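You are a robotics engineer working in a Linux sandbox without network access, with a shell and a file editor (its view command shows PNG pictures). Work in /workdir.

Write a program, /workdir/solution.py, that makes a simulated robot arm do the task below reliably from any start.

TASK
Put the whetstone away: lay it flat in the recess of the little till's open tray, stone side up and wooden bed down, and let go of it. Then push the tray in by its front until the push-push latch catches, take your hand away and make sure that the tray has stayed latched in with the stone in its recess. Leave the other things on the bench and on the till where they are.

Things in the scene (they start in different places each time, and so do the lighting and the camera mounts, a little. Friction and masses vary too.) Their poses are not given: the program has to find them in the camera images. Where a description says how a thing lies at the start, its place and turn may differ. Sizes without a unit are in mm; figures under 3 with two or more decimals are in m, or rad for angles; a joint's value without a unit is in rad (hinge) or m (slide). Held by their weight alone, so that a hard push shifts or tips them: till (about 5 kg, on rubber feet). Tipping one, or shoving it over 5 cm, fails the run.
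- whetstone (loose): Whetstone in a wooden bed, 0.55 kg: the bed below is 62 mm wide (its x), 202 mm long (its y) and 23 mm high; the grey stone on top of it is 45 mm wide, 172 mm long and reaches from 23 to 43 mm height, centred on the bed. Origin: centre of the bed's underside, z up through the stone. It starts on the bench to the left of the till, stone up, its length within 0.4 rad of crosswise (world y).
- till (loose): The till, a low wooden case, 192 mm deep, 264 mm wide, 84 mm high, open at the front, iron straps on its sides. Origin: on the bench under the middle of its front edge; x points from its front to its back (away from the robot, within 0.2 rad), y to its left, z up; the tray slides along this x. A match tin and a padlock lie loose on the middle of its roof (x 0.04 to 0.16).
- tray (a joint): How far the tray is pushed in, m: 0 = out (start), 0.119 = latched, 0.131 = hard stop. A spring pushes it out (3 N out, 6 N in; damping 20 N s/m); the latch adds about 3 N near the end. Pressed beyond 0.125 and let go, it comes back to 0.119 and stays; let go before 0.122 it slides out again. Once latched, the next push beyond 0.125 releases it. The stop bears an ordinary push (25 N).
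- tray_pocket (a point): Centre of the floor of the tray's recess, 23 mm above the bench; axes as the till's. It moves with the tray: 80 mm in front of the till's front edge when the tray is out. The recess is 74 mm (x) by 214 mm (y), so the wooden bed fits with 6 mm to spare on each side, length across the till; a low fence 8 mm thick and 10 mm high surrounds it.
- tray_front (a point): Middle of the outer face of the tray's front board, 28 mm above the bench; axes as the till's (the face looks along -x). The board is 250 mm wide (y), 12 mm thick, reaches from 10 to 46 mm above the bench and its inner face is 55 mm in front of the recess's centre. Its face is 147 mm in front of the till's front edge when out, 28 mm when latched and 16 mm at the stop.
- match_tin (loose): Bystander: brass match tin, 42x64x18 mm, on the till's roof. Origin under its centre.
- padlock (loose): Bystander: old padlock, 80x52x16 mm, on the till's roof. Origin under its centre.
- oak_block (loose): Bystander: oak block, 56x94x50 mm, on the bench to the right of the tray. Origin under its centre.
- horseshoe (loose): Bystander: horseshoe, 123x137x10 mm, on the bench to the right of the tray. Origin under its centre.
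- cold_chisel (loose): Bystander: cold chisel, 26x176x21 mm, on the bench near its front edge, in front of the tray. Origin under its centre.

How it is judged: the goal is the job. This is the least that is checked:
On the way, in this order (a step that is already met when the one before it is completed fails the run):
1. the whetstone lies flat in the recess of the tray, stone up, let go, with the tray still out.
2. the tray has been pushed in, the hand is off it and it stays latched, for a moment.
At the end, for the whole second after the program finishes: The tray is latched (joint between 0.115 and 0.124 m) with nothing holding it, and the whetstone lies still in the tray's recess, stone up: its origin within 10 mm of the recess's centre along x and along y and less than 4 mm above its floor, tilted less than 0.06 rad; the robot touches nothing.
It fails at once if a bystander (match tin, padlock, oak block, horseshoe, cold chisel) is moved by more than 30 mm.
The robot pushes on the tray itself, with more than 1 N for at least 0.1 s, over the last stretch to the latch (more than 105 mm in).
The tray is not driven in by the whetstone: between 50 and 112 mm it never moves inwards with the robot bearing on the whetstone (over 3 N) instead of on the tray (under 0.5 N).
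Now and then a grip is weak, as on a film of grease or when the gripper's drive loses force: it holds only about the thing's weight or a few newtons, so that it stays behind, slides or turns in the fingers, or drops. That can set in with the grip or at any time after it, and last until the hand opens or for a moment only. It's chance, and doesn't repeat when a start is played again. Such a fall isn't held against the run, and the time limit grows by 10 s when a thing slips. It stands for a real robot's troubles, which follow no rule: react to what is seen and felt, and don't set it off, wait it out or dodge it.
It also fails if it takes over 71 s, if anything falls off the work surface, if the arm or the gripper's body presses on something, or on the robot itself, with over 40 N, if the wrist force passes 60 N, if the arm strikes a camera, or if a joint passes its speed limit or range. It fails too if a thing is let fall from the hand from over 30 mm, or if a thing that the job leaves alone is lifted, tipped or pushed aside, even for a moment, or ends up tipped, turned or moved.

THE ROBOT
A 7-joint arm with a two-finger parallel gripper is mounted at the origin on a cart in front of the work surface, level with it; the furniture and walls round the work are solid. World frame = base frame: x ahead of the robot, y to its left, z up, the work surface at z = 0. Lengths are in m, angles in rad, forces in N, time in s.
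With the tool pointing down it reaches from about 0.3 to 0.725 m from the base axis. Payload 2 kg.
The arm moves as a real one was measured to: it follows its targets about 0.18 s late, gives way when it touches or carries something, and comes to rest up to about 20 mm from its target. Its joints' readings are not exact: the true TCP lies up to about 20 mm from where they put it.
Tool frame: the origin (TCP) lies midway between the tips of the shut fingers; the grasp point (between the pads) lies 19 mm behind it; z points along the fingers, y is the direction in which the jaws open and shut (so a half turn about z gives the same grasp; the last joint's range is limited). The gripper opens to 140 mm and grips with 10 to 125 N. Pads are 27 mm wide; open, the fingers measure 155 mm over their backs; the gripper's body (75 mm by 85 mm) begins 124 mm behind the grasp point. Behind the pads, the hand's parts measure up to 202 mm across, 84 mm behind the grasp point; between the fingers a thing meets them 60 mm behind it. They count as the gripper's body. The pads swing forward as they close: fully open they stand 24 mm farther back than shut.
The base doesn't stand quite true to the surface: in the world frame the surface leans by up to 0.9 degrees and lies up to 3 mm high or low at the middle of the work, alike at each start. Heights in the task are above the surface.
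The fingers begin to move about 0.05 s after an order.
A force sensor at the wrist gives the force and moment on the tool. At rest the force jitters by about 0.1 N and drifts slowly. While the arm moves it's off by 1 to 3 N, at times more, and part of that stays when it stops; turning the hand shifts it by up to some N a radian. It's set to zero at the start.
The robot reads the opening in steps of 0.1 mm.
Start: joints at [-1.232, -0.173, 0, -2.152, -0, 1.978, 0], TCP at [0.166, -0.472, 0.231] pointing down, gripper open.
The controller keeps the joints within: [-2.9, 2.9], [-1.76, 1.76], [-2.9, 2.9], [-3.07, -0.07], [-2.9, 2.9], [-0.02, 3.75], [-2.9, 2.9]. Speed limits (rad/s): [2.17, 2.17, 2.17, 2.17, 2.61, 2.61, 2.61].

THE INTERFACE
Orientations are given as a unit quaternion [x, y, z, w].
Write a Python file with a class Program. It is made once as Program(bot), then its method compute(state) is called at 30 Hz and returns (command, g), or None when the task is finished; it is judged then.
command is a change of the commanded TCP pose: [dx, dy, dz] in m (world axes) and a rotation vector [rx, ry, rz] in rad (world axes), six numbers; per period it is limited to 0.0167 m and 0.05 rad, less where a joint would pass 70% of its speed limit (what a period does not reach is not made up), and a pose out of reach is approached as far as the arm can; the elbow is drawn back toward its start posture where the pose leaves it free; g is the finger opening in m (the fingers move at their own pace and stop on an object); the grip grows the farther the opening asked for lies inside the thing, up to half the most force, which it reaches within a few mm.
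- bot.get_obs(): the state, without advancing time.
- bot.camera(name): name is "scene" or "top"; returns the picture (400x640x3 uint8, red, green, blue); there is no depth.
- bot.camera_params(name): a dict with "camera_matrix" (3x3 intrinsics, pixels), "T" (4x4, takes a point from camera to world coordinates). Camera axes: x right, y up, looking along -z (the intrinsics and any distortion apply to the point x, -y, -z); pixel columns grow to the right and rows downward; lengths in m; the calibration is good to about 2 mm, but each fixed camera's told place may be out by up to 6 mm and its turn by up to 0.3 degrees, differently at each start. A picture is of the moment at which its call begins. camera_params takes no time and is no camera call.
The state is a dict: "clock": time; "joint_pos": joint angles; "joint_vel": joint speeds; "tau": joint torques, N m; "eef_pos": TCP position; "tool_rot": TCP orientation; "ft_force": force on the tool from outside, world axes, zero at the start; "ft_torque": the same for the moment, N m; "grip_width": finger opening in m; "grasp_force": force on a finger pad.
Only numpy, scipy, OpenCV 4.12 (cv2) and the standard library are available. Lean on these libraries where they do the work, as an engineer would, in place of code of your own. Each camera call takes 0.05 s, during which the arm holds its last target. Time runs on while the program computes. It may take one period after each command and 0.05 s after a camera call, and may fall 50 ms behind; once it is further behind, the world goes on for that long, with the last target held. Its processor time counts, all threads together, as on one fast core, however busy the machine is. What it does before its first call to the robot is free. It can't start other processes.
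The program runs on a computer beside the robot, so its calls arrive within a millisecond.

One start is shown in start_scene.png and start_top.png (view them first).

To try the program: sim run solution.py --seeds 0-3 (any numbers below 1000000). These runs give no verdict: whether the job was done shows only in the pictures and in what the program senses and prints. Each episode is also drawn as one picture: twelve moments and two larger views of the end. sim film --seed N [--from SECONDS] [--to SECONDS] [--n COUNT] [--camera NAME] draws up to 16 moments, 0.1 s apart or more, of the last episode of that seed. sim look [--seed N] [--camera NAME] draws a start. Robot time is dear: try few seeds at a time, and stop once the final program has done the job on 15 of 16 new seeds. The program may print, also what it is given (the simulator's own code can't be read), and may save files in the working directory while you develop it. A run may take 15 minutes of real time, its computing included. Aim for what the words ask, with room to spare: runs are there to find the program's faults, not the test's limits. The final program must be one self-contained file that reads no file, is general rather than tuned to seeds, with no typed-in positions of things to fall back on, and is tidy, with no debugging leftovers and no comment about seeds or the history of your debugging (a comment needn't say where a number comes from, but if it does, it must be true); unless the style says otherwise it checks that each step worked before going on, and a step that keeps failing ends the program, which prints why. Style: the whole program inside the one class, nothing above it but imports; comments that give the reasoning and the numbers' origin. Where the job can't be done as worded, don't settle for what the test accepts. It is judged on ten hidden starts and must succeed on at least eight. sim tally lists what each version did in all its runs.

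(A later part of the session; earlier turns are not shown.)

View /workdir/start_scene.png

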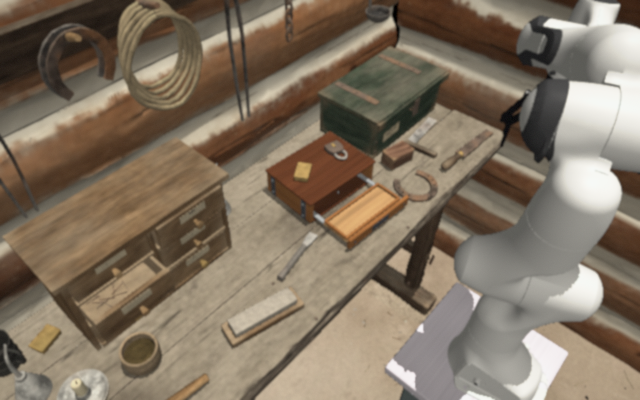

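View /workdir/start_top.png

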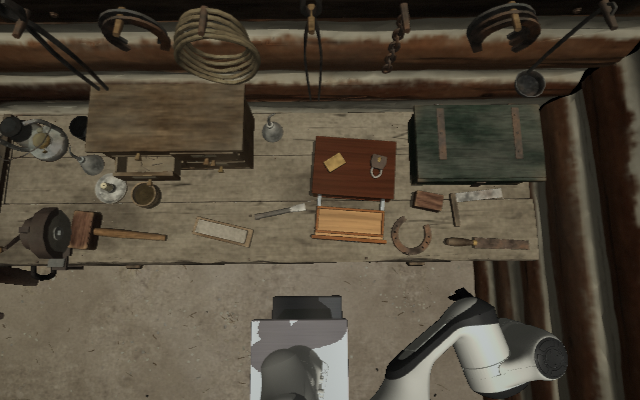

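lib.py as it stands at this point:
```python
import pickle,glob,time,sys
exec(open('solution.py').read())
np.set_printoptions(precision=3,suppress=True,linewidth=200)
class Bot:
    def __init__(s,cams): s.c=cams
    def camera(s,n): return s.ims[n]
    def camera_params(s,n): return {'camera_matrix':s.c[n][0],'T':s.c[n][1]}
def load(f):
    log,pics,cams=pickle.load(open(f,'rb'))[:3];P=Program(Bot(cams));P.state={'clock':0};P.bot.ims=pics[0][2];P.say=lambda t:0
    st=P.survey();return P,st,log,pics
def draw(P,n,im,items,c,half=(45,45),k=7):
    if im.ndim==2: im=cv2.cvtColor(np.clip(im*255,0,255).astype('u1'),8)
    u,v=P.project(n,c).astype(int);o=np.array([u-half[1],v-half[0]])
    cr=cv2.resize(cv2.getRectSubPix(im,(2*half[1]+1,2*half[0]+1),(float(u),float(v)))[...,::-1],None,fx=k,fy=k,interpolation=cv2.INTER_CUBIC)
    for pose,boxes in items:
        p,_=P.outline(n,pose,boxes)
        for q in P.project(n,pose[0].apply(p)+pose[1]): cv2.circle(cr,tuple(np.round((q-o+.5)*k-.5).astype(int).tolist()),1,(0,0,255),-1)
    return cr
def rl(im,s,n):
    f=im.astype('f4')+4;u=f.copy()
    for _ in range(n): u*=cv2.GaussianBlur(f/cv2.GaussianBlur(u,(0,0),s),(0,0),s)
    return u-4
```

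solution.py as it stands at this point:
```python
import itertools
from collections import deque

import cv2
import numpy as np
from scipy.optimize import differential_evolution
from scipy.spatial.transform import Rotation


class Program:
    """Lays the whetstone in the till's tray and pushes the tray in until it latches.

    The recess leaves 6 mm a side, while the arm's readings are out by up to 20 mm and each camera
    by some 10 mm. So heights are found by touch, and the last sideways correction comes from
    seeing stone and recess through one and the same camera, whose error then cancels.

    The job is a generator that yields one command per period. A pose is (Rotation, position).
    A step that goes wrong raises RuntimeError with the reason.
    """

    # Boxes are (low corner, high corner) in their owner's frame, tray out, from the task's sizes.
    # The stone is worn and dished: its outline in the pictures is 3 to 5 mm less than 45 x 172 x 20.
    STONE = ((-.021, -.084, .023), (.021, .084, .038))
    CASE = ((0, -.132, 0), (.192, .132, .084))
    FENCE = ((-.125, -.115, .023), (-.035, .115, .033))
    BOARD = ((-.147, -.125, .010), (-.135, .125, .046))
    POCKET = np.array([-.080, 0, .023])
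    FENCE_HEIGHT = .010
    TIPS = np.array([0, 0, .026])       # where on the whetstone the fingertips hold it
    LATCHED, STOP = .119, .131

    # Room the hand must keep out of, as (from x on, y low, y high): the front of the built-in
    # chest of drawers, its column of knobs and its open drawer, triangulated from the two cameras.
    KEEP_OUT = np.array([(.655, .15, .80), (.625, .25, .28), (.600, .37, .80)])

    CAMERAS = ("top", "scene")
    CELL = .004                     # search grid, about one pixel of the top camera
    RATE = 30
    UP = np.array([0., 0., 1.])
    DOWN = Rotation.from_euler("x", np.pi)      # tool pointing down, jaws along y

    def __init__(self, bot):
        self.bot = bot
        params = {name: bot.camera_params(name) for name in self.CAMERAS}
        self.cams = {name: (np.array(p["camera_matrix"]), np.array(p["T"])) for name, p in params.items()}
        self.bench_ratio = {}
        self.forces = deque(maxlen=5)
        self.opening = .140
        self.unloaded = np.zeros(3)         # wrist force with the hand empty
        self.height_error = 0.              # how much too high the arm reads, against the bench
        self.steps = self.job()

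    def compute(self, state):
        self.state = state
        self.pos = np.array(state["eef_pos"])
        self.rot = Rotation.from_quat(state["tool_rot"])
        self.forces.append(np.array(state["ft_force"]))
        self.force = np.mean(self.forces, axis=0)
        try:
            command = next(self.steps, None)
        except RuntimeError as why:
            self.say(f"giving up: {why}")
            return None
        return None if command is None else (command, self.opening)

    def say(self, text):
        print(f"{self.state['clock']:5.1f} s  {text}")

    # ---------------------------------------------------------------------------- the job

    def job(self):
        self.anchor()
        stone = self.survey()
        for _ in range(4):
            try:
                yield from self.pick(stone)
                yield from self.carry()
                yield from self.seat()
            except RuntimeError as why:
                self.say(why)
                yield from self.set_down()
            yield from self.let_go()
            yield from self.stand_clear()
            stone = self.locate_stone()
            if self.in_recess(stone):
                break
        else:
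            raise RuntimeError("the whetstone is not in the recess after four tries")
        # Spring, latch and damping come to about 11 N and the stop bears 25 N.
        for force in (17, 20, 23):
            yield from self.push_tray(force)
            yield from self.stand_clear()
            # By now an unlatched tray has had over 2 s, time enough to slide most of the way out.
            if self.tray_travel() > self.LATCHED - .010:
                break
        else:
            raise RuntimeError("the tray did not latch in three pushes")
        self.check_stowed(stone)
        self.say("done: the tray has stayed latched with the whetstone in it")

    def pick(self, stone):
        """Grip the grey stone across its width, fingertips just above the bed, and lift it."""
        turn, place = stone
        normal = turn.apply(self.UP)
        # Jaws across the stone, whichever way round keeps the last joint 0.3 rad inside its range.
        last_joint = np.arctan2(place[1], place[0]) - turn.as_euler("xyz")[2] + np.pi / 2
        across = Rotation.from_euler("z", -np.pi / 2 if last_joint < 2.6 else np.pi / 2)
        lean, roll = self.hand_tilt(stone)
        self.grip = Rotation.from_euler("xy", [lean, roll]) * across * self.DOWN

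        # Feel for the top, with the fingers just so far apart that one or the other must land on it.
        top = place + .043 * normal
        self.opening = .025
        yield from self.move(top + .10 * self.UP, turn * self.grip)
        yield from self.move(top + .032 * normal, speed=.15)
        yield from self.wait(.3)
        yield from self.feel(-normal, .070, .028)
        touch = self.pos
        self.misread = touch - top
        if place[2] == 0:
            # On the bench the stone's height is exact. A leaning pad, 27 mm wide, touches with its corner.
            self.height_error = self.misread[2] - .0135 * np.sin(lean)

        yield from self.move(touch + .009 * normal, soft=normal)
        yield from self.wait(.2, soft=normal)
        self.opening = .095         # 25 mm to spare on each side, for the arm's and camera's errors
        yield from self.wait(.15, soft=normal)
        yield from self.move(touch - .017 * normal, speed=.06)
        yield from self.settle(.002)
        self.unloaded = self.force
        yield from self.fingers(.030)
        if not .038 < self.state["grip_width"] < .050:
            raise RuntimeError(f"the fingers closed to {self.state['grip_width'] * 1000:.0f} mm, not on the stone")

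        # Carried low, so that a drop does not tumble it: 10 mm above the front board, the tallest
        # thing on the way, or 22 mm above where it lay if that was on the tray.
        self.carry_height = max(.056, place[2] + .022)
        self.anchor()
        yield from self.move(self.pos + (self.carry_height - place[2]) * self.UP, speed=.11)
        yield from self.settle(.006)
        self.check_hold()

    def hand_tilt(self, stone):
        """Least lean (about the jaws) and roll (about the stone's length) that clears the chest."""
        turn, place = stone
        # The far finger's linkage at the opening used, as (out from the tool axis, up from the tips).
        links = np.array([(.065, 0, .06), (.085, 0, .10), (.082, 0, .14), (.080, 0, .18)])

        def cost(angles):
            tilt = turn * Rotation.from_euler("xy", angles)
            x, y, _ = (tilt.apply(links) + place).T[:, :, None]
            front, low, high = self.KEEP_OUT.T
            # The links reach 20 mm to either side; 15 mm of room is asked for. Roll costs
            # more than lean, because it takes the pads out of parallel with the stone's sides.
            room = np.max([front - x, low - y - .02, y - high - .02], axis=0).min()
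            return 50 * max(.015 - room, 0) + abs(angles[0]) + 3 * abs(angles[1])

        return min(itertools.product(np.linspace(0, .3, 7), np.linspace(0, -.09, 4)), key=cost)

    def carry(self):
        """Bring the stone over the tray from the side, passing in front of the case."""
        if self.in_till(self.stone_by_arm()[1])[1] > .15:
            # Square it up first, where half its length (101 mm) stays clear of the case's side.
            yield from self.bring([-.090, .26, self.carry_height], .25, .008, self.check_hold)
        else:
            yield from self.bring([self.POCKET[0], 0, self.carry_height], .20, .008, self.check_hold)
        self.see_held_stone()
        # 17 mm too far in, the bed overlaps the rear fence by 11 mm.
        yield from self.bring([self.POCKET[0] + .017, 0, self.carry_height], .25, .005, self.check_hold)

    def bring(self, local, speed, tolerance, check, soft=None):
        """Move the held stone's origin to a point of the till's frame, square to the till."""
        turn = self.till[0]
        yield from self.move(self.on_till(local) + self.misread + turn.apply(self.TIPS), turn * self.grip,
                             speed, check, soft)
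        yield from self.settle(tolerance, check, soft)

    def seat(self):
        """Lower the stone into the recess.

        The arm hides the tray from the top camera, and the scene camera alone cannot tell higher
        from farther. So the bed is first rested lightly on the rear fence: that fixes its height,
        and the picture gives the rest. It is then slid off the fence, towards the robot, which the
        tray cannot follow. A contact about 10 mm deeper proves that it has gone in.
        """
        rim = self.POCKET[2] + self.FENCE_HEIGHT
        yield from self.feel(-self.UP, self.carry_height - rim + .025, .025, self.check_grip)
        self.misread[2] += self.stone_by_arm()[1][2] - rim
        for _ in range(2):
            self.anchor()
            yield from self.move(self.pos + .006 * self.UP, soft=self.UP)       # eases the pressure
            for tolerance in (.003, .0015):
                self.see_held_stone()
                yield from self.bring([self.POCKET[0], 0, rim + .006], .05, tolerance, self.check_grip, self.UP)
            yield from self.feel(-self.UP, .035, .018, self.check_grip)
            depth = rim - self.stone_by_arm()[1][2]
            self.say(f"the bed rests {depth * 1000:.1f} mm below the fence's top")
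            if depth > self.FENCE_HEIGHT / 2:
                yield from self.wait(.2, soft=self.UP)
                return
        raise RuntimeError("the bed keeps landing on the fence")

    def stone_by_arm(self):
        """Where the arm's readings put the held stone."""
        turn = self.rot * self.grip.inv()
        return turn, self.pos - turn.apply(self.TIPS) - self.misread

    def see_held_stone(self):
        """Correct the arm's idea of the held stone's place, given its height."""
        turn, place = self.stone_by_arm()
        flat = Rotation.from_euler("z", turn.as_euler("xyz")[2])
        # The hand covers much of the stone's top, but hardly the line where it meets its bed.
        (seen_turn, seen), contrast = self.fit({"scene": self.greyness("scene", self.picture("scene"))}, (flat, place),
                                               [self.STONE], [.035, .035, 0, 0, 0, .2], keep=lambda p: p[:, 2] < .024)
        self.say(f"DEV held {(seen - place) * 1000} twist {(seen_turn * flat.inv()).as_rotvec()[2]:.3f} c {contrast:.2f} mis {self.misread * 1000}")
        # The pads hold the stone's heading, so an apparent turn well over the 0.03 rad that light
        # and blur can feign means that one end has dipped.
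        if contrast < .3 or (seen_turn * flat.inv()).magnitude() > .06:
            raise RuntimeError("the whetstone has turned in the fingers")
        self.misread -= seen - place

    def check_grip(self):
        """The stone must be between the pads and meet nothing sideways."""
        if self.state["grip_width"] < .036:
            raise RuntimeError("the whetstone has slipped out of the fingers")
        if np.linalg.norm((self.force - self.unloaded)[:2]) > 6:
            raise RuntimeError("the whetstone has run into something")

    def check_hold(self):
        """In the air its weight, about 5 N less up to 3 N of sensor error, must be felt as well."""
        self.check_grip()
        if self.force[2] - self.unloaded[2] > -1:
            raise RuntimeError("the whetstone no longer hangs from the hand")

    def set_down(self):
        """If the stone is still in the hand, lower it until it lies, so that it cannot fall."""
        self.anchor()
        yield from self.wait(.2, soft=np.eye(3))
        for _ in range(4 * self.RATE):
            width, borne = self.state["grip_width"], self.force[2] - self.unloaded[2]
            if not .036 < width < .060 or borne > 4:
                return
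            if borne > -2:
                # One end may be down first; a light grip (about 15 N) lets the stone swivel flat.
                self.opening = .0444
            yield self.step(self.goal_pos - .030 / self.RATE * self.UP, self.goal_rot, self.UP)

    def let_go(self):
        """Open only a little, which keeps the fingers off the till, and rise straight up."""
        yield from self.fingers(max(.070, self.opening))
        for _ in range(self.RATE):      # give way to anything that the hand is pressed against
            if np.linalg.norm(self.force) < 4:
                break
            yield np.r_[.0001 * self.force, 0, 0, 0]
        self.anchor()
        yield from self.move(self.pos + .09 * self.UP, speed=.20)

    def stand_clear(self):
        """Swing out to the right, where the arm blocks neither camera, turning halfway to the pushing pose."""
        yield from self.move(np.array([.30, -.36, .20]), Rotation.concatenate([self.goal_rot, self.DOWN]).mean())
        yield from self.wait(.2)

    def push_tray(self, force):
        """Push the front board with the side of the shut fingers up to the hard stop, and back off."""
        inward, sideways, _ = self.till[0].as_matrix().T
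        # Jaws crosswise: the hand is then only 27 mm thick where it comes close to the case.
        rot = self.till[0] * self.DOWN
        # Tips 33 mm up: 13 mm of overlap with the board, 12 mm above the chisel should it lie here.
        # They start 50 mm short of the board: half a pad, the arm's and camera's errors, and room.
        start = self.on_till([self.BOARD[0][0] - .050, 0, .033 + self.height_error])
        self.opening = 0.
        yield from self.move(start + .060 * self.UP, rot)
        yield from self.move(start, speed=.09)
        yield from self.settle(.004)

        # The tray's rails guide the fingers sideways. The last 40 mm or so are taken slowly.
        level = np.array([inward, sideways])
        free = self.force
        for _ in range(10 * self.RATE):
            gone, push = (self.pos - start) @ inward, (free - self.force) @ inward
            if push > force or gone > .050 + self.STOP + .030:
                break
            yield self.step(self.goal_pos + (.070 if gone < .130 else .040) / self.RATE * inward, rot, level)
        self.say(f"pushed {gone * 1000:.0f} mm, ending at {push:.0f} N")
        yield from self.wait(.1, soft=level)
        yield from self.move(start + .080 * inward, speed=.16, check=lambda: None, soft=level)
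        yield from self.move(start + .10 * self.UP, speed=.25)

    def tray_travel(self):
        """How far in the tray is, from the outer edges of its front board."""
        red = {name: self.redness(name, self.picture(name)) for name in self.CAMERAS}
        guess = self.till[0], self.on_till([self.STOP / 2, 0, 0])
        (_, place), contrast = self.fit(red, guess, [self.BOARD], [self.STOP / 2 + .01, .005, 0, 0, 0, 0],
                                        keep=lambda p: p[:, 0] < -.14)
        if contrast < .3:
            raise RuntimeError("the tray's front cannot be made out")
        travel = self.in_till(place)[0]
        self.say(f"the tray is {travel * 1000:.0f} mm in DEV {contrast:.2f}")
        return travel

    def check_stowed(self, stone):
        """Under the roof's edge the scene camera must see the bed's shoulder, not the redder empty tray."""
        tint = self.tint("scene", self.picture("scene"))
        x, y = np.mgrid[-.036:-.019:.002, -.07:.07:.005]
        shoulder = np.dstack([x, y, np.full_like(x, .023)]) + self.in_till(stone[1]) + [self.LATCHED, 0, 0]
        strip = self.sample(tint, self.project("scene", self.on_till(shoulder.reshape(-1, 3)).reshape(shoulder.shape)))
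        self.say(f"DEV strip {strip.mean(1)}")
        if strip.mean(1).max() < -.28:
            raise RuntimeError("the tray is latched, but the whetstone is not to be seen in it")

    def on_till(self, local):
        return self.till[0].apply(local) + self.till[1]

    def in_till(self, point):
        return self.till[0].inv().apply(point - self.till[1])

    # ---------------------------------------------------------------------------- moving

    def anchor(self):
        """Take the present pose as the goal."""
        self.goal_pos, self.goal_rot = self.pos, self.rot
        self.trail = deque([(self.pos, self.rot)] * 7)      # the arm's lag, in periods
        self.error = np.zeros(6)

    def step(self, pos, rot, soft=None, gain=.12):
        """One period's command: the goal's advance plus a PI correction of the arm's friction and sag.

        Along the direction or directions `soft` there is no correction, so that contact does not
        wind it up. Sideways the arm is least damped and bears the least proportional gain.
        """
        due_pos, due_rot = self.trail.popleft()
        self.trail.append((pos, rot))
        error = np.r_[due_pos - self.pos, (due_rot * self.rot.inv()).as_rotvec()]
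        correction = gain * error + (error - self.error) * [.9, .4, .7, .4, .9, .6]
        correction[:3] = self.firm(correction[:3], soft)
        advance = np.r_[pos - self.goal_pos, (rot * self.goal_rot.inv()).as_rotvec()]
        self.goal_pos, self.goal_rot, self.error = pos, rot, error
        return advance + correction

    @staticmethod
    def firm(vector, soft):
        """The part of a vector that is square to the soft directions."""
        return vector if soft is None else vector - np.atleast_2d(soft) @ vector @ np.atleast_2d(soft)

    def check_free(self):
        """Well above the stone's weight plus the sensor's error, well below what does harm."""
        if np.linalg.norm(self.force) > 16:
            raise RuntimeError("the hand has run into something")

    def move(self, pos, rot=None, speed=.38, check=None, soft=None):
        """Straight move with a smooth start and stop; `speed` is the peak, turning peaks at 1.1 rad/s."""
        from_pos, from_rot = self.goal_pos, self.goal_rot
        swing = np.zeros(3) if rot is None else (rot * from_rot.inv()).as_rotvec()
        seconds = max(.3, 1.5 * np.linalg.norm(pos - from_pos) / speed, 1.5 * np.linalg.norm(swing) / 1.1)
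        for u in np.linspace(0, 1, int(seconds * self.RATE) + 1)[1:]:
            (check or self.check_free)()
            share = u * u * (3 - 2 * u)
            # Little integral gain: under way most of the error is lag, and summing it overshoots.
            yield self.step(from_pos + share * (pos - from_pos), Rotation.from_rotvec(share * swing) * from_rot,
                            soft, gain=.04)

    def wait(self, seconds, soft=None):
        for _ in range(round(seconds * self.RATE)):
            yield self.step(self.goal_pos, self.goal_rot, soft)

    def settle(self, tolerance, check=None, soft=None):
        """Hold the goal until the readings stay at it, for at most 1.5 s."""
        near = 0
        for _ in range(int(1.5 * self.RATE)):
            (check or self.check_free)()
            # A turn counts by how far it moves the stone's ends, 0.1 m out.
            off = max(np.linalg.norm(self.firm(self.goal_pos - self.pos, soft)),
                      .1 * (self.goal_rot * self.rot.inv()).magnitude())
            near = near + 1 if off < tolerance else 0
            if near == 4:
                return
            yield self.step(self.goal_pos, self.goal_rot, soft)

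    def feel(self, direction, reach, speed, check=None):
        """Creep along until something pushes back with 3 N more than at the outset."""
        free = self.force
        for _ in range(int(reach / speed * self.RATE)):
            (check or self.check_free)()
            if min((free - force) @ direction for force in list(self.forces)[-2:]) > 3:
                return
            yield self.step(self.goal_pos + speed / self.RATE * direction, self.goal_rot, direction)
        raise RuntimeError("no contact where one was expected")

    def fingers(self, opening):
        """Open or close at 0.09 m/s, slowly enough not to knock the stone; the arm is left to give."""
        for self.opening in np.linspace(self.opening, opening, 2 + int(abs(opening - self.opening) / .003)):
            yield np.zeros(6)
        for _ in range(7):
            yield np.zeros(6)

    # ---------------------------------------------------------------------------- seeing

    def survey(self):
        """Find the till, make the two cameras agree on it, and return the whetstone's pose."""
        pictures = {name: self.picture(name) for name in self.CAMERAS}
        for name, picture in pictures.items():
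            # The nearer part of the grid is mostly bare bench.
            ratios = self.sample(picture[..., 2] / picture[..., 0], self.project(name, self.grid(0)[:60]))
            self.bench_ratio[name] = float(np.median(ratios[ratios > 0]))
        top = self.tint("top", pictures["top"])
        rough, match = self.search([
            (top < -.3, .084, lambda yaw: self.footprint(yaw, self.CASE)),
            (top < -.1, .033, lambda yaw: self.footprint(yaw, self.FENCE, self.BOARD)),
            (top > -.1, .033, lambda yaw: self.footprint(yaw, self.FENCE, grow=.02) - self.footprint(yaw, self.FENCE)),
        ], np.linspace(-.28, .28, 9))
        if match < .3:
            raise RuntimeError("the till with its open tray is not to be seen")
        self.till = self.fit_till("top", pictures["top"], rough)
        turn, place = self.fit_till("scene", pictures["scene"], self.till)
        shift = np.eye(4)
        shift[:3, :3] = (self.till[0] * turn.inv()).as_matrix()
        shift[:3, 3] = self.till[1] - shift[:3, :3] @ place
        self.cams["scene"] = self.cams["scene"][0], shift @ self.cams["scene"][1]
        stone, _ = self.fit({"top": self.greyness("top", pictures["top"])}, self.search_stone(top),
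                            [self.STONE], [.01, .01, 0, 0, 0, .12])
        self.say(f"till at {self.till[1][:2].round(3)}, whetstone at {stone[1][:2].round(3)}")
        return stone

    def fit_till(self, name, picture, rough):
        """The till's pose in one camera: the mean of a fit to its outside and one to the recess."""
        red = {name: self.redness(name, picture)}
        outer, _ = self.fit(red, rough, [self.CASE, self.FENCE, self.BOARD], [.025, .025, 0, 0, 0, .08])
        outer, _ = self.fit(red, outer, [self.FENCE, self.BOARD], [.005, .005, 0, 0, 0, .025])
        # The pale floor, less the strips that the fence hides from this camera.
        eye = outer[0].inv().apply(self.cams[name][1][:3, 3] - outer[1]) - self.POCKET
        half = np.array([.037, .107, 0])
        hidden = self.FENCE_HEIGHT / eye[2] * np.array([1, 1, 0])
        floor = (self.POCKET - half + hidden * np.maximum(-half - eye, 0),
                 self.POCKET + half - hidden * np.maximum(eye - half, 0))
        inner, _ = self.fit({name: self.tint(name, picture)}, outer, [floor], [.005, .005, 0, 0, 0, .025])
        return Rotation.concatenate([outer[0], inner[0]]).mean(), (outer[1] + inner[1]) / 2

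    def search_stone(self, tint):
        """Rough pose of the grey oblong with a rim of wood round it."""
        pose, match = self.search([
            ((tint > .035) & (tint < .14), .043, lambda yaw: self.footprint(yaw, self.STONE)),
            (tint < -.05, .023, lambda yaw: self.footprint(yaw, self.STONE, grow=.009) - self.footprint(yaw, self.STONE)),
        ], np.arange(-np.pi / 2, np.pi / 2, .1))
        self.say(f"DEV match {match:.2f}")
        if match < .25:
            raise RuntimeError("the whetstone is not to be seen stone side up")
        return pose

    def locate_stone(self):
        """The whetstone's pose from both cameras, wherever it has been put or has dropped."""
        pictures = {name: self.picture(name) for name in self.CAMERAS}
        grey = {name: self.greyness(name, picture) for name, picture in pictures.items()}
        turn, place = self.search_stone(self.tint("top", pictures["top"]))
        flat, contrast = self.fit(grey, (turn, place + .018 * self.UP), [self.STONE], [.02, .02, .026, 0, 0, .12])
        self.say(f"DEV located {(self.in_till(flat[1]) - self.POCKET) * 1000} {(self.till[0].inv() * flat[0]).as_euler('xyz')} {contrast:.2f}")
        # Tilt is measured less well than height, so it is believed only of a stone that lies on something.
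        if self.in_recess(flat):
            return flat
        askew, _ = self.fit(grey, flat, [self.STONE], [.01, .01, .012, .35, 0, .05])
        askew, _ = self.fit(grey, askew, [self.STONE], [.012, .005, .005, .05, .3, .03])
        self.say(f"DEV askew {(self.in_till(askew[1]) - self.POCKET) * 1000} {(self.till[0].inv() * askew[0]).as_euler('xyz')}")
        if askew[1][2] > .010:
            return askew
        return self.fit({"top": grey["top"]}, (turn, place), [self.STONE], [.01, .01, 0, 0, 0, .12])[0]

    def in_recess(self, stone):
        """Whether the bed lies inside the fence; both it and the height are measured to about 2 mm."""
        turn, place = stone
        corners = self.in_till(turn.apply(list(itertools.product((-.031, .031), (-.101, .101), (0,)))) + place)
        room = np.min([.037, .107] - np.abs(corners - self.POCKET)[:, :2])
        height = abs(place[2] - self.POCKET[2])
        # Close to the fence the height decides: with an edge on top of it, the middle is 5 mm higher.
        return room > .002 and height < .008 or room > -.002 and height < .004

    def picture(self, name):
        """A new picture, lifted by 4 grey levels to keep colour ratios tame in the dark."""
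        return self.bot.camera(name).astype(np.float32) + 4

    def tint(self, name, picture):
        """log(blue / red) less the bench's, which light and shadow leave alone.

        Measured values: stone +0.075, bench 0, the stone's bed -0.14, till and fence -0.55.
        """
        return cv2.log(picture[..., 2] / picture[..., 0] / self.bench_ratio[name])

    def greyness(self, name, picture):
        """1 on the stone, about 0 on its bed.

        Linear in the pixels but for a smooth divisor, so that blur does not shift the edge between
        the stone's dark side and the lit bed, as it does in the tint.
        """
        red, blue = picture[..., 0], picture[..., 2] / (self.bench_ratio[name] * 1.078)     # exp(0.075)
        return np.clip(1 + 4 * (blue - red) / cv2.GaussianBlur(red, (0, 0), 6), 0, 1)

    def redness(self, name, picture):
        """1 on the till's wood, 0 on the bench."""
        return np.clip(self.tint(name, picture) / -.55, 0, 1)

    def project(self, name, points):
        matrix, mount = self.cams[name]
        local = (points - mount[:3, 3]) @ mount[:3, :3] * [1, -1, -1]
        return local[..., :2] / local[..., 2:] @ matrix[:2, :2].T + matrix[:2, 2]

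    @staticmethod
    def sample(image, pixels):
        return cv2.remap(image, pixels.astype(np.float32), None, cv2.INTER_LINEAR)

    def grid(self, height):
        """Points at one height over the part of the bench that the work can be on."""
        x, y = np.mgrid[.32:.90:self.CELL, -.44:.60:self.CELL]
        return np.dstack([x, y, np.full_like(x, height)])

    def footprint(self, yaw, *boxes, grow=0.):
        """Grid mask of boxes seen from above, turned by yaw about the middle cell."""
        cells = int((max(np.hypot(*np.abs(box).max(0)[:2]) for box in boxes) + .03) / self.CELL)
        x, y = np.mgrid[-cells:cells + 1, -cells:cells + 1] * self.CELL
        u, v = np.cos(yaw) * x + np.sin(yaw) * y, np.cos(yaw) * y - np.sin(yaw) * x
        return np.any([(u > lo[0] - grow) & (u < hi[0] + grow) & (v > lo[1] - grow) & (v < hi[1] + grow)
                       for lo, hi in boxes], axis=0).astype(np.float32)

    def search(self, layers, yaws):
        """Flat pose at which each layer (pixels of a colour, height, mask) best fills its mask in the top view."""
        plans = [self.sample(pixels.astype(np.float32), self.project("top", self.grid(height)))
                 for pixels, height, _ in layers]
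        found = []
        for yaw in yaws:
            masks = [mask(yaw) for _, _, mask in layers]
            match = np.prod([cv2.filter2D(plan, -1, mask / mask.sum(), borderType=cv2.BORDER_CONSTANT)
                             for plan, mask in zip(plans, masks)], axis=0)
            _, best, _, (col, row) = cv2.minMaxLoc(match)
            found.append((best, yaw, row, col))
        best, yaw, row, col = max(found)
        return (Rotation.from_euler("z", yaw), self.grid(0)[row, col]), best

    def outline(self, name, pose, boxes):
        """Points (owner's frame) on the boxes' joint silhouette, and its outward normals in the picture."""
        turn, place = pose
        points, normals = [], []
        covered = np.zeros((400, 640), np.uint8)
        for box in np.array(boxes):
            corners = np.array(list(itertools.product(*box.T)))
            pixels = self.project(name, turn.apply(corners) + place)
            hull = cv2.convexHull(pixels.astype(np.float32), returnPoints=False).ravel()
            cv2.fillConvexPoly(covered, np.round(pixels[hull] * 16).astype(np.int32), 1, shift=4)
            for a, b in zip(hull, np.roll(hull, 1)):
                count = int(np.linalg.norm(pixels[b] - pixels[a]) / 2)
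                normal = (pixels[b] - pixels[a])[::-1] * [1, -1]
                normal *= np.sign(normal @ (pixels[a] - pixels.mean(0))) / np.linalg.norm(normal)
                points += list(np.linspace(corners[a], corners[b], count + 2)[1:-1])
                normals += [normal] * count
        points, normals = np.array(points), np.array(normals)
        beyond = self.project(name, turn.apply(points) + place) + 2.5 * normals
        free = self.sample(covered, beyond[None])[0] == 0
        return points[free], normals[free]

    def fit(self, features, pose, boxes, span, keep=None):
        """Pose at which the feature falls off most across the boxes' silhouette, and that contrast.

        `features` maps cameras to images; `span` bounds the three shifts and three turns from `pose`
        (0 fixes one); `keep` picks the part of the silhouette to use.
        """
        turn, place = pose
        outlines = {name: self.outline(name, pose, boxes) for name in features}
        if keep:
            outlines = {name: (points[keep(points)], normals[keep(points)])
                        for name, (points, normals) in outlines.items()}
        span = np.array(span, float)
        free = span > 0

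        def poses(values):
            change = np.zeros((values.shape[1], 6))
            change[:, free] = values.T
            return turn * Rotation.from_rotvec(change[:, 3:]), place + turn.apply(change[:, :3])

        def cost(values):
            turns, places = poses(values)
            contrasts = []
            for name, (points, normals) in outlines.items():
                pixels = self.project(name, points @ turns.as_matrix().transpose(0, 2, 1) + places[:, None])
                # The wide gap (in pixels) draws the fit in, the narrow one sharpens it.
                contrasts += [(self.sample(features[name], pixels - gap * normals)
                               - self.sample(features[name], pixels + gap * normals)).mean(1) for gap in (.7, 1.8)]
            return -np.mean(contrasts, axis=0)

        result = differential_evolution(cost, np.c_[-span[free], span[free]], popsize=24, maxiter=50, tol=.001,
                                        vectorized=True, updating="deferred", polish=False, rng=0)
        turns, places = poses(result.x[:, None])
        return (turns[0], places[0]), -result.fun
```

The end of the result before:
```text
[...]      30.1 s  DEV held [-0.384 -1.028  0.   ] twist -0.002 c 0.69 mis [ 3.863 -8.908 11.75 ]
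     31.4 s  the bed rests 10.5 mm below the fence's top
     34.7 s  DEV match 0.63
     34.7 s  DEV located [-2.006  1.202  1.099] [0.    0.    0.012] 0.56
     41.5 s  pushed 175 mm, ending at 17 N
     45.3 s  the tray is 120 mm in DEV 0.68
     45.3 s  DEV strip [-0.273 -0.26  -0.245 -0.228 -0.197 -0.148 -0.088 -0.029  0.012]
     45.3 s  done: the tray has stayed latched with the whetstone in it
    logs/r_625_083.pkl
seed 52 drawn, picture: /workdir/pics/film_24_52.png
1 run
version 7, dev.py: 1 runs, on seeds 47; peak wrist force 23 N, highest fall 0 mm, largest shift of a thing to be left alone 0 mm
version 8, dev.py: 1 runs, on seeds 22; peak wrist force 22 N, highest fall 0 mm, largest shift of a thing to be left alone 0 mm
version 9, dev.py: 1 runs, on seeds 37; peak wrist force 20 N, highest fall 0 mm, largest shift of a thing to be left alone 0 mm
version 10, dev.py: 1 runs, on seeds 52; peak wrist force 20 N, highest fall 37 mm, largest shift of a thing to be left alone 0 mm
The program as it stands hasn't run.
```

```bash
cd /workdir; python3 - <<'E'
s=open('solution.py').read()
def rep(a,b):
    global s
    assert s.count(a)==1,a
    s=s.replace(a,b)
def between(a,b,new):
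    global s
    i=s.index(a);j=s.index(b,i);s=s[:i]+new+s[j:]
rep("import differential_evolution","import differential_evolution, linprog")
rep('''            stone = self.locate_stone()
            if self.in_recess(stone):
''','''            stone, in_recess = self.locate_stone()
            if in_recess:
''')
between("    def locate_stone","    def picture",'''    def locate_stone(self):
        """The whetstone's pose, wherever it has been put or has dropped, and whether it is in the recess."""
        pictures = {name: self.picture(name) for name in self.CAMERAS}
        grey = {name: self.greyness(name, picture) for name, picture in pictures.items()}
        turn, place = self.search_stone(self.tint("top", pictures["top"]))
        flat, _ = self.fit(grey, (turn, place + .018 * self.UP), [self.STONE], [.02, .02, .026, 0, 0, .12])
        x, y, z = self.in_till(flat[1]) - self.POCKET
        self.say(f"whetstone seen at ({x * 1000:.1f}, {y * 1000:.1f}, {z * 1000:.1f}) mm from the recess's centre")
        # There is 6 mm of play. Lying on the floor it measures 0 to 3 mm high, with an edge on the
        # fence 5 mm more.
        if max(abs(x), abs(y)) < .008 and abs(z) < .0043 and (self.till[0].inv() * flat[0]).magnitude() < .08:
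            return flat, True
        pitched, _ = self.fit(grey, flat, [self.STONE], [.01, .01, .012, .35, 0, .05])
        if pitched[1][2] > .010:
            return self.add_roll(pitched), False
        return self.fit({"top": grey["top"]}, (turn, place), [self.STONE], [.01, .01, 0, 0, 0, .12])[0], False

    def add_roll(self, stone):
        """Add the roll about the stone's length, which its silhouette does not show.

        The bed settles as low as the tray under it allows: a linear programme in its height and two
        slopes. Of the places near by, the one is taken that puts the grey stone where it was seen.
        """
        turn, place = stone
        middle = np.mean(self.STONE, axis=0)
        seen = self.in_till(turn.apply(middle) + place)
        heading = Rotation.from_euler("z", (self.till[0].inv() * turn).as_euler("xyz")[2])
        underside = np.mgrid[-.031:.031:17j, -.101:.101:31j, 0:1].reshape(3, -1).T
        recess = self.POCKET - self.RECESS, self.POCKET + self.RECESS
        tries = []
        for shift in np.linspace(-.014, .014, 15):
            points = (heading.apply(underside + [shift, 0, 0]) + seen)[:, :2]
            ground = np.zeros(len(points))
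            for low, high in (self.FENCE, recess, self.BOARD):
                ground[np.all((points > low[:2]) & (points < high[:2]), axis=1)] = high[2]
            height, slope, _ = linprog([1, 0, 0], -np.c_[np.ones(len(points)), underside[:, :2]], -ground,
                                       bounds=[(0, None), (-.5, .5), (-.5, .5)]).x
            tries.append((np.hypot(shift - slope * middle[2], height + middle[2] - seen[2]), -np.arctan(slope)))
        rolled = turn * Rotation.from_euler("y", min(tries)[1])
        self.say(f"DEV roll {min(tries)} {(self.till[0].inv() * rolled).as_euler('xyz')}")
        return rolled, place + turn.apply(middle) - rolled.apply(middle)

''')
rep("    FENCE_HEIGHT = .010\n","    RECESS = np.array([.037, .107, 0])      # half its size\n    FENCE_HEIGHT = .010\n")
rep('''        half = np.array([.037, .107, 0])
''','')
rep('''        floor = (self.POCKET - half + hidden * np.maximum(-half - eye, 0),
                 self.POCKET + half - hidden * np.maximum(eye - half, 0))''','''        floor = (self.POCKET - self.RECESS + hidden * np.maximum(-self.RECESS - eye, 0),
                 self.POCKET + self.RECESS - hidden * np.maximum(eye - self.RECESS, 0))''')
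open('solution.py','w').write(s)
E
cat > v16.py <<'E'
from lib import *
T=[];BED=((-.031,-.101,0),(.031,.101,.023))
for f in sys.argv[1:]:
    P,st,log,pics=load(f);P.say=lambda t:print('  ',t) if 'match' not in t else 0;print(f)
    for tag,s,ims in pics[1:-1]:
      if len(ims)<2: continue
      P.bot.ims=ims;t=time.process_time();q,ok=P.locate_stone();print(tag,ok,round(time.process_time()-t,2))
      if q[1][2]>.01: T.append(np.vstack([draw(P,n,ims[n],[(q,[BED])],q[1],(30 if n=='top' else 42,44),5) for n in P.CAMERAS]))
while len(T)%4:T.append(T[0]*0)
cv2.imwrite('a.png',np.vstack([np.hstack(T[i:i+4]) for i in range(0,len(T),4)]))
E
python3 v16.py logs/r_562_141.pkl logs/r_522_187.pkl logs/r_551_141.pkl logs/r_632_126.pkl
```

View /workdir/a.png

```text
logs/r_562_141.pkl
   whetstone seen at (15.4, 5.5, 9.2) mm from the recess's centre
   DEV roll (np.float64(0.0019120882310450483), np.float64(-0.2118275474814175)) [ 0.003 -0.212  0.005]
17.4 False 0.31
   whetstone seen at (4.5, -2.4, 6.6) mm from the recess's centre
   DEV roll (np.float64(0.0015585527867714645), np.float64(-0.17037511066261604)) [ 0.01  -0.17  -0.001]
35.5 False 0.34
logs/r_522_187.pkl
   whetstone seen at (19.6, 4.9, 8.7) mm from the recess's centre
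   DEV roll (np.float64(0.0018253529524359551), np.float64(-0.23043675197113667)) [ 0.007 -0.23  -0.01 ]
17.9 False 0.36
   whetstone seen at (17.5, 5.4, 8.5) mm from the recess's centre
   DEV roll (np.float64(0.0010825451908498783), np.float64(-0.23043675197113667)) [ 0.002 -0.23  -0.009]
28.1 False 0.31
   whetstone seen at (12.9, 4.9, 6.7) mm from the recess's centre
   DEV roll (np.float64(0.00021687605861209168), np.float64(-0.19596357992175042)) [ 0.007 -0.196 -0.003]
37.1 False 0.37
   whetstone seen at (5.2, -1.6, 7.0) mm from the recess's centre
   DEV roll (np.float64(0.001033195513160315), np.float64(-0.17037511066261604)) [ 0.005 -0.17   0.001]
56.5 False 0.31
logs/r_551_141.pkl
   whetstone seen at (19.1, 28.2, 15.0) mm from the recess's centre
   DEV roll (np.float64(0.004964424554384908), np.float64(0.0)) [-0.013 -0.     0.001]
15.6 False 0.32
   whetstone seen at (2.3, 1.7, 0.9) mm from the recess's centre
32.8 True 0.22
logs/r_632_126.pkl
   whetstone seen at (19.9, 376.6, -18.7) mm from the recess's centre
13.8 False 0.29
   whetstone seen at (4.4, 149.4, -3.5) mm from the recess's centre
   DEV roll (np.float64(0.0039957313716312), np.float64(0.0)) [-0.225 -0.006  0.057]
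28.0 False 0.29
   whetstone seen at (0.9, 3.3, 2.6) mm from the recess's centre
45.6 True 0.19
```

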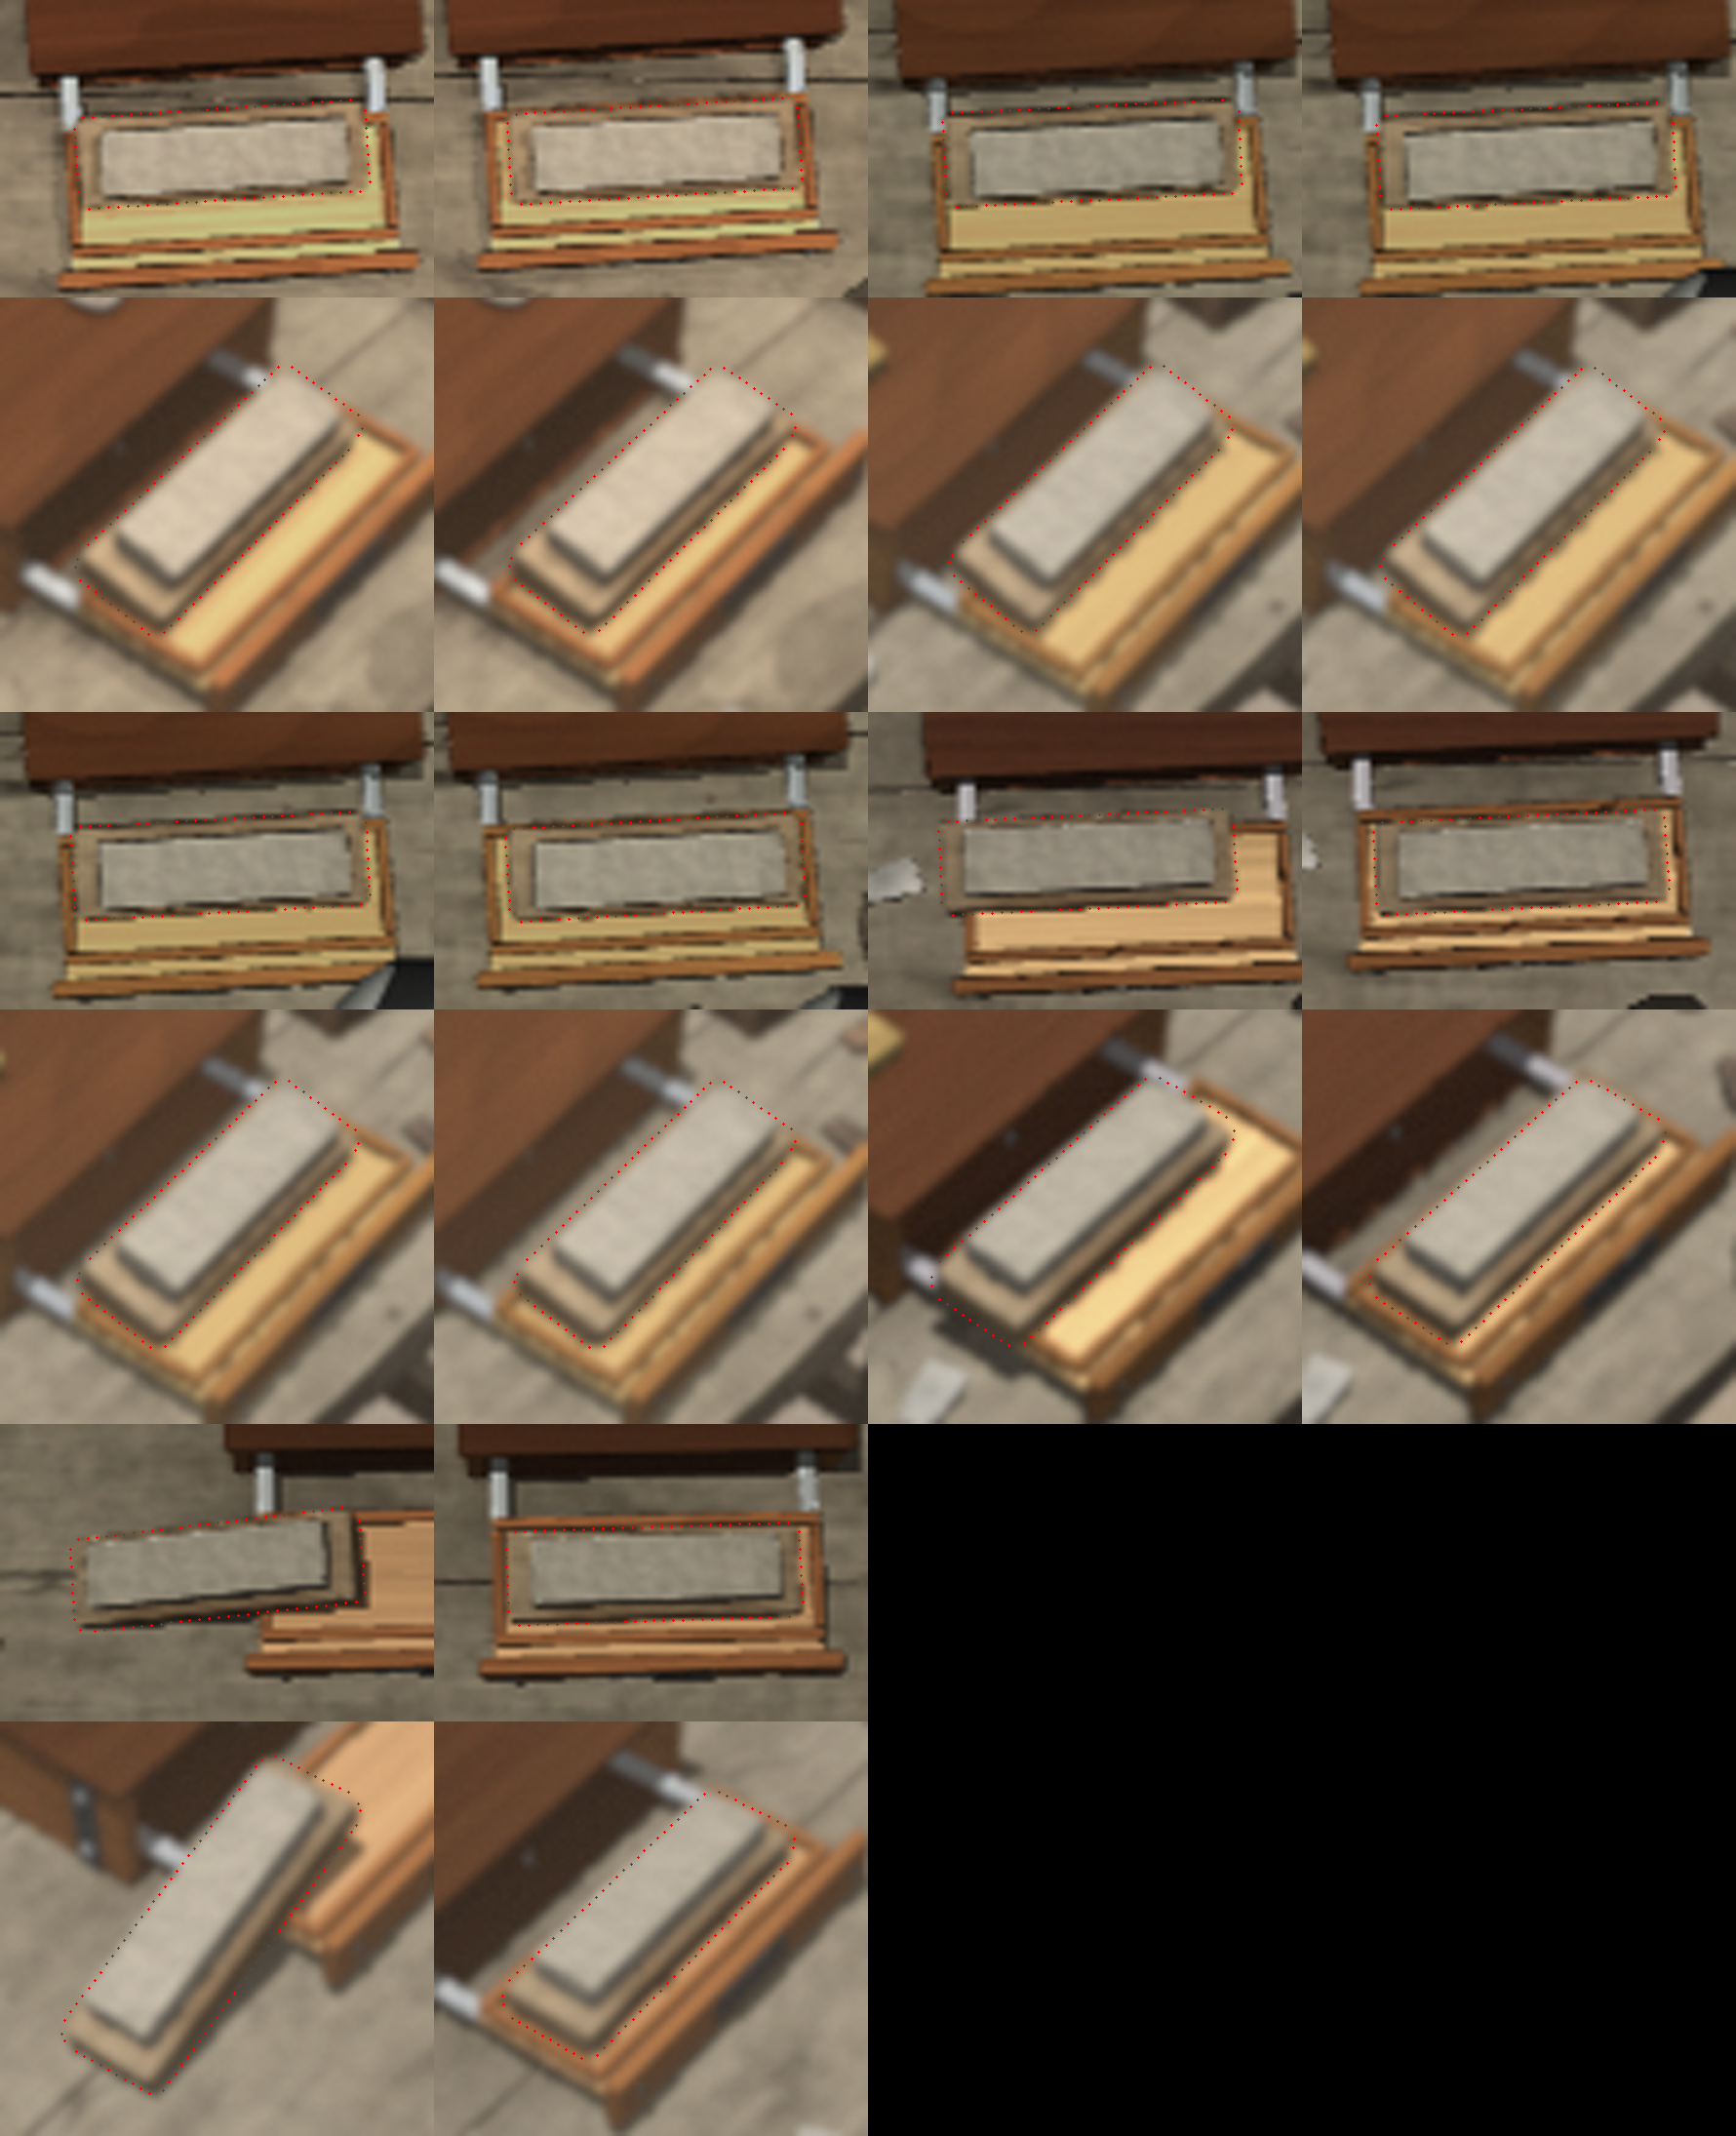

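```bash
cd /workdir; python3 - <<'E'
s=open('solution.py').read()
def rep(a,b):
    global s
    assert s.count(a)==1,a
    s=s.replace(a,b)
rep('''        self.opening = .025
        yield from self.move(top + .10 * self.UP, turn * self.grip)
        yield from self.move(top + .032 * normal, speed=.15)
''','''        aim = top + [self.reach_error, 0, 0]
        self.opening = .025
        yield from self.move(aim + .10 * self.UP, turn * self.grip)
        yield from self.move(aim + .032 * normal, speed=.15)
''')
rep('''        self.opening = .095         # 25 mm to spare on each side, for the arm's and camera's errors
''','''        # 25 mm to spare on each side while the arm's error is unknown. After that 15 mm will do,
        # which lets the fingers in between the case and a stone that has dropped on the tray.
        self.opening = .075 if self.reach_error else .095
''')
rep('''        self.misread -= seen - place
''','''        self.misread -= seen - place
        self.reach_error = self.misread[0]
''')
rep("        self.steps = self.job()\n","        self.reach_error = 0.               # how much too far ahead it reads, against the cameras\n        self.steps = self.job()\n")
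open('solution.py','w').write(s)
E
for k in turn2:22 fence:37 fence:42; do (cat solution.py devtail.py faults.py; echo "KIND='${k%:*}'") > dev.py; sim run dev.py --seeds ${k#*:} | grep -v match; done; sim tally | tail -3
```

```text
seed 22: ran (46.84 s, 0.66 s of it while the program computed)
  peaks (forces smoothed over 0.04 s; joint_speed as a share of its limit): {'wrist_N': 21.72, 'joint_speed': 0.64}
  printed:
      0.0 s  till at [ 0.562 -0.142], whetstone at [0.455 0.248]
      0.0 s  tilt [0. 0.] yaw 0.68
     11.1 s  DEV held [ -8.361 -26.377   0.   ] twist 0.023 c 0.50 mis [ 0.696 -0.262  6.693]
     12.3 s  FAULT turn2
     13.4 s  DEV held [ 10.37  -10.401   0.   ] twist -0.060 c 0.44 mis [ 9.057 26.116 28.488]
     15.0 s  DEV held [-0.623 -2.382  0.   ] twist -0.073 c 0.44 mis [-1.313 36.516 28.488]
     15.0 s  the whetstone has turned in the fingers
     19.1 s  whetstone seen at (-5.8, 17.1, 8.5) mm from the recess's centre
     19.1 s  DEV roll (np.float64(0.0023635082393451932), np.float64(0.0)) [ 0.034 -0.     0.004]
     19.1 s  tilt [0. 0.] yaw 0.07
     27.3 s  DEV held [-11.635   1.284   0.   ] twist -0.006 c 0.46 mis [-0.995  0.1    2.629]
     29.2 s  DEV held [ 4.04  -3.308  0.   ] twist -0.007 c 0.45 mis [10.64  -1.183 10.934]
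     30.5 s  DEV held [-0.141 -1.512  0.   ] twist -0.005 c 0.47 mis [ 6.601  2.125 10.934]
     32.6 s  the bed rests 10.4 mm below the fence's top
     35.6 s  whetstone seen at (0.2, 4.1, 1.7) mm from the recess's centre
     42.1 s  pushed 176 mm, ending at 17 N
     45.4 s  the tray is 121 mm in DEV 0.58
     45.4 s  DEV strip [-0.18  -0.179 -0.172 -0.173 -0.193 -0.247 -0.331 -0.416 -0.484]
     45.4 s  done: the tray has stayed latched with the whetstone in it
    logs/r_562_141.pkl
seed 22 drawn, picture: /workdir/pics/film_25_22.png
1 run
seed 37: ran (57.83 s, 0.79 s of it while the program computed)
  peaks (forces smoothed over 0.04 s; joint_speed as a share of its limit): {'wrist_N': 21.28, 'joint_speed': 0.69}
  printed:
      0.0 s  till at [ 0.523 -0.187], whetstone at [0.459 0.32 ]
      0.0 s  tilt [0. 0.] yaw -0.12
      9.6 s  the whetstone has slipped out of the fingers
     14.2 s  whetstone seen at (44.3, 512.8, -18.7) mm from the recess's centre
     14.2 s  tilt [0. 0.] yaw -0.10
     24.8 s  DEV held [-3.008  0.703  0.   ] twist -0.000 c 0.57 mis [ 0.493 -0.23   7.342]
     27.8 s  FAULT fence
     28.1 s  DEV held [-10.256   9.24    0.   ] twist -0.010 c 0.49 mis [ 3.501 -0.933  7.542]
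     28.1 s  emulated loss
     31.4 s  whetstone seen at (17.9, 5.1, 9.2) mm from the recess's centre
     31.4 s  DEV roll (np.float64(0.0017116208844680056), np.float64(-0.23043675197113667)) [ 0.011 -0.23  -0.01 ]
     31.4 s  tilt [0. 0.] yaw 0.07
     39.3 s  DEV held [12.531  5.264  0.   ] twist 0.000 c 0.51 mis [12.454  0.296  6.132]
     41.4 s  DEV held [-0.58  -1.111  0.   ] twist 0.008 c 0.49 mis [-0.077 -4.967  6.403]
     42.6 s  DEV held [-0.287  0.596  0.   ] twist 0.007 c 0.51 mis [ 0.503 -3.856  6.403]
     44.2 s  the bed rests 9.9 mm below the fence's top
     47.0 s  whetstone seen at (1.2, -0.3, 0.9) mm from the recess's centre
     53.3 s  pushed 168 mm, ending at 17 N
     56.4 s  the tray is 121 mm in DEV 0.62
     56.4 s  DEV strip [-0.205 -0.197 -0.196 -0.205 -0.235 -0.306 -0.392 -0.464 -0.512]
     56.4 s  done: the tray has stayed latched with the whetstone in it
    logs/r_522_187.pkl
seed 37 drawn, picture: /workdir/pics/film_26_37.png
1 run
seed 42: ran (43.81 s, 0.54 s of it while the program computed)
  peaks (forces smoothed over 0.04 s; joint_speed as a share of its limit): {'wrist_N': 21.35, 'joint_speed': 0.64}
  printed:
      0.0 s  till at [ 0.611 -0.216], whetstone at [0.383 0.23 ]
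      0.0 s  tilt [0. 0.] yaw 0.07
     11.1 s  DEV held [-8.235  5.144  0.   ] twist 0.005 c 0.70 mis [0.757 0.151 5.762]
     14.0 s  FAULT fence
     14.3 s  DEV held [-5.087  4.786  0.   ] twist 0.006 c 0.50 mis [ 8.992 -4.992 11.628]
     14.3 s  emulated loss
     17.3 s  whetstone seen at (13.8, 5.4, 10.0) mm from the recess's centre
     17.3 s  DEV roll (np.float64(0.0041975924925051955), np.float64(-0.2118275474814184)) [-0.013 -0.212 -0.001]
     17.3 s  tilt [0. 0.] yaw 0.06
     25.3 s  DEV held [7.597 1.65  0.   ] twist 0.011 c 0.67 mis [12.517  0.378  4.926]
     27.5 s  DEV held [ 1.549 -1.367  0.   ] twist 0.012 c 0.62 mis [ 4.92  -1.272  8.632]
     28.8 s  DEV held [-0.202 -1.662  0.   ] twist 0.016 c 0.64 mis [3.37  0.095 8.632]
     30.2 s  the bed rests 9.2 mm below the fence's top
     33.1 s  whetstone seen at (0.9, 3.5, 0.2) mm from the recess's centre
     39.3 s  pushed 171 mm, ending at 17 N
     42.4 s  the tray is 122 mm in DEV 0.60
     42.4 s  DEV strip [-0.28  -0.255 -0.233 -0.219 -0.224 -0.267 -0.356 -0.482 -0.603]
     42.4 s  done: the tray has stayed latched with the whetstone in it
    logs/r_611_215.pkl
seed 42 drawn, picture: /workdir/pics/film_27_42.png
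1 run
version 11, dev.py: 1 runs, on seeds 22; peak wrist force 22 N, highest fall 0 mm, largest shift of a thing to be left alone 0 mm
version 12, dev.py: 2 runs, on seeds 37,42; peak wrist force 21 N, highest fall 0 mm, largest shift of a thing to be left alone 0 mm
The program as it stands hasn't run.
```

```bash
cd /workdir; cat > v17.py <<'E'
from lib import *
R=[]
for f in sorted(glob.glob('logs/r_*')):
    P,st,log,pics=load(f);tag,s,ims=pics[-3] if len(pics[-2][2])==2 and len(pics[-1][2])==1 and False else [p for p in pics if len(p[2])==2][-2]
    P.bot.ims=ims;G={n:P.greyness(n,P.picture(n)) for n in ims};p0=(P.till[0],P.on_till(P.POCKET));o=[]
    for n,keep in(('top',None),('scene',None),('scene',lambda p:p[:,2]<.024)):
        q,c=P.fit({n:G[n]},p0,[P.STONE],[.01,.01,0,0,0,.08],keep=keep);o+=list((P.in_till(q[1])-P.POCKET)[:2]*1e3)
    q,_=P.locate_stone();o+=list((P.in_till(q[1])-P.POCKET)*1e3)
    R.append(o);print(f,np.round(o,1))
print(np.mean(R,0).round(1),np.std(R,0).round(1))
E
python3 v17.py
```

```text
logs/r_522_187.pkl [ 1.6 -0.1  1.6 -1.5  0.9 -0.8  1.2 -0.3  0.9]
logs/r_551_141.pkl [2.7 1.8 2.3 0.6 2.2 0.8 2.3 1.7 0.9]
logs/r_553_115.pkl [ 0.8  2.2  0.7  1.9 -0.6  2.6  0.4  2.6  1.2]
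logs/r_562_141.pkl [0.8 3.6 1.1 3.  0.6 3.  0.2 4.1 1.7]
logs/r_588_147.pkl [ 0.   2.8  0.3  2.  -0.7  2.8 -0.5  3.7  2.3]
logs/r_611_215.pkl [ 1.2  5.   0.7  3.  -0.4  3.   0.9  3.5  0.2]
logs/r_617_162.pkl [ 0.2  2.   1.3  0.8  0.6 -0.7 -0.2  2.   2.3]
logs/r_625_083.pkl [-1.4  1.4 -2.  -0.4 -2.9  2.2 -2.   1.2  1.1]
logs/r_632_126.pkl [1.4 2.9 2.3 1.2 1.8 0.3 0.9 3.3 2.6]
[0.8 2.4 0.9 1.2 0.1 1.5 0.4 2.4 1.5] [1.1 1.4 1.2 1.4 1.5 1.5 1.1 1.3 0.8]
```

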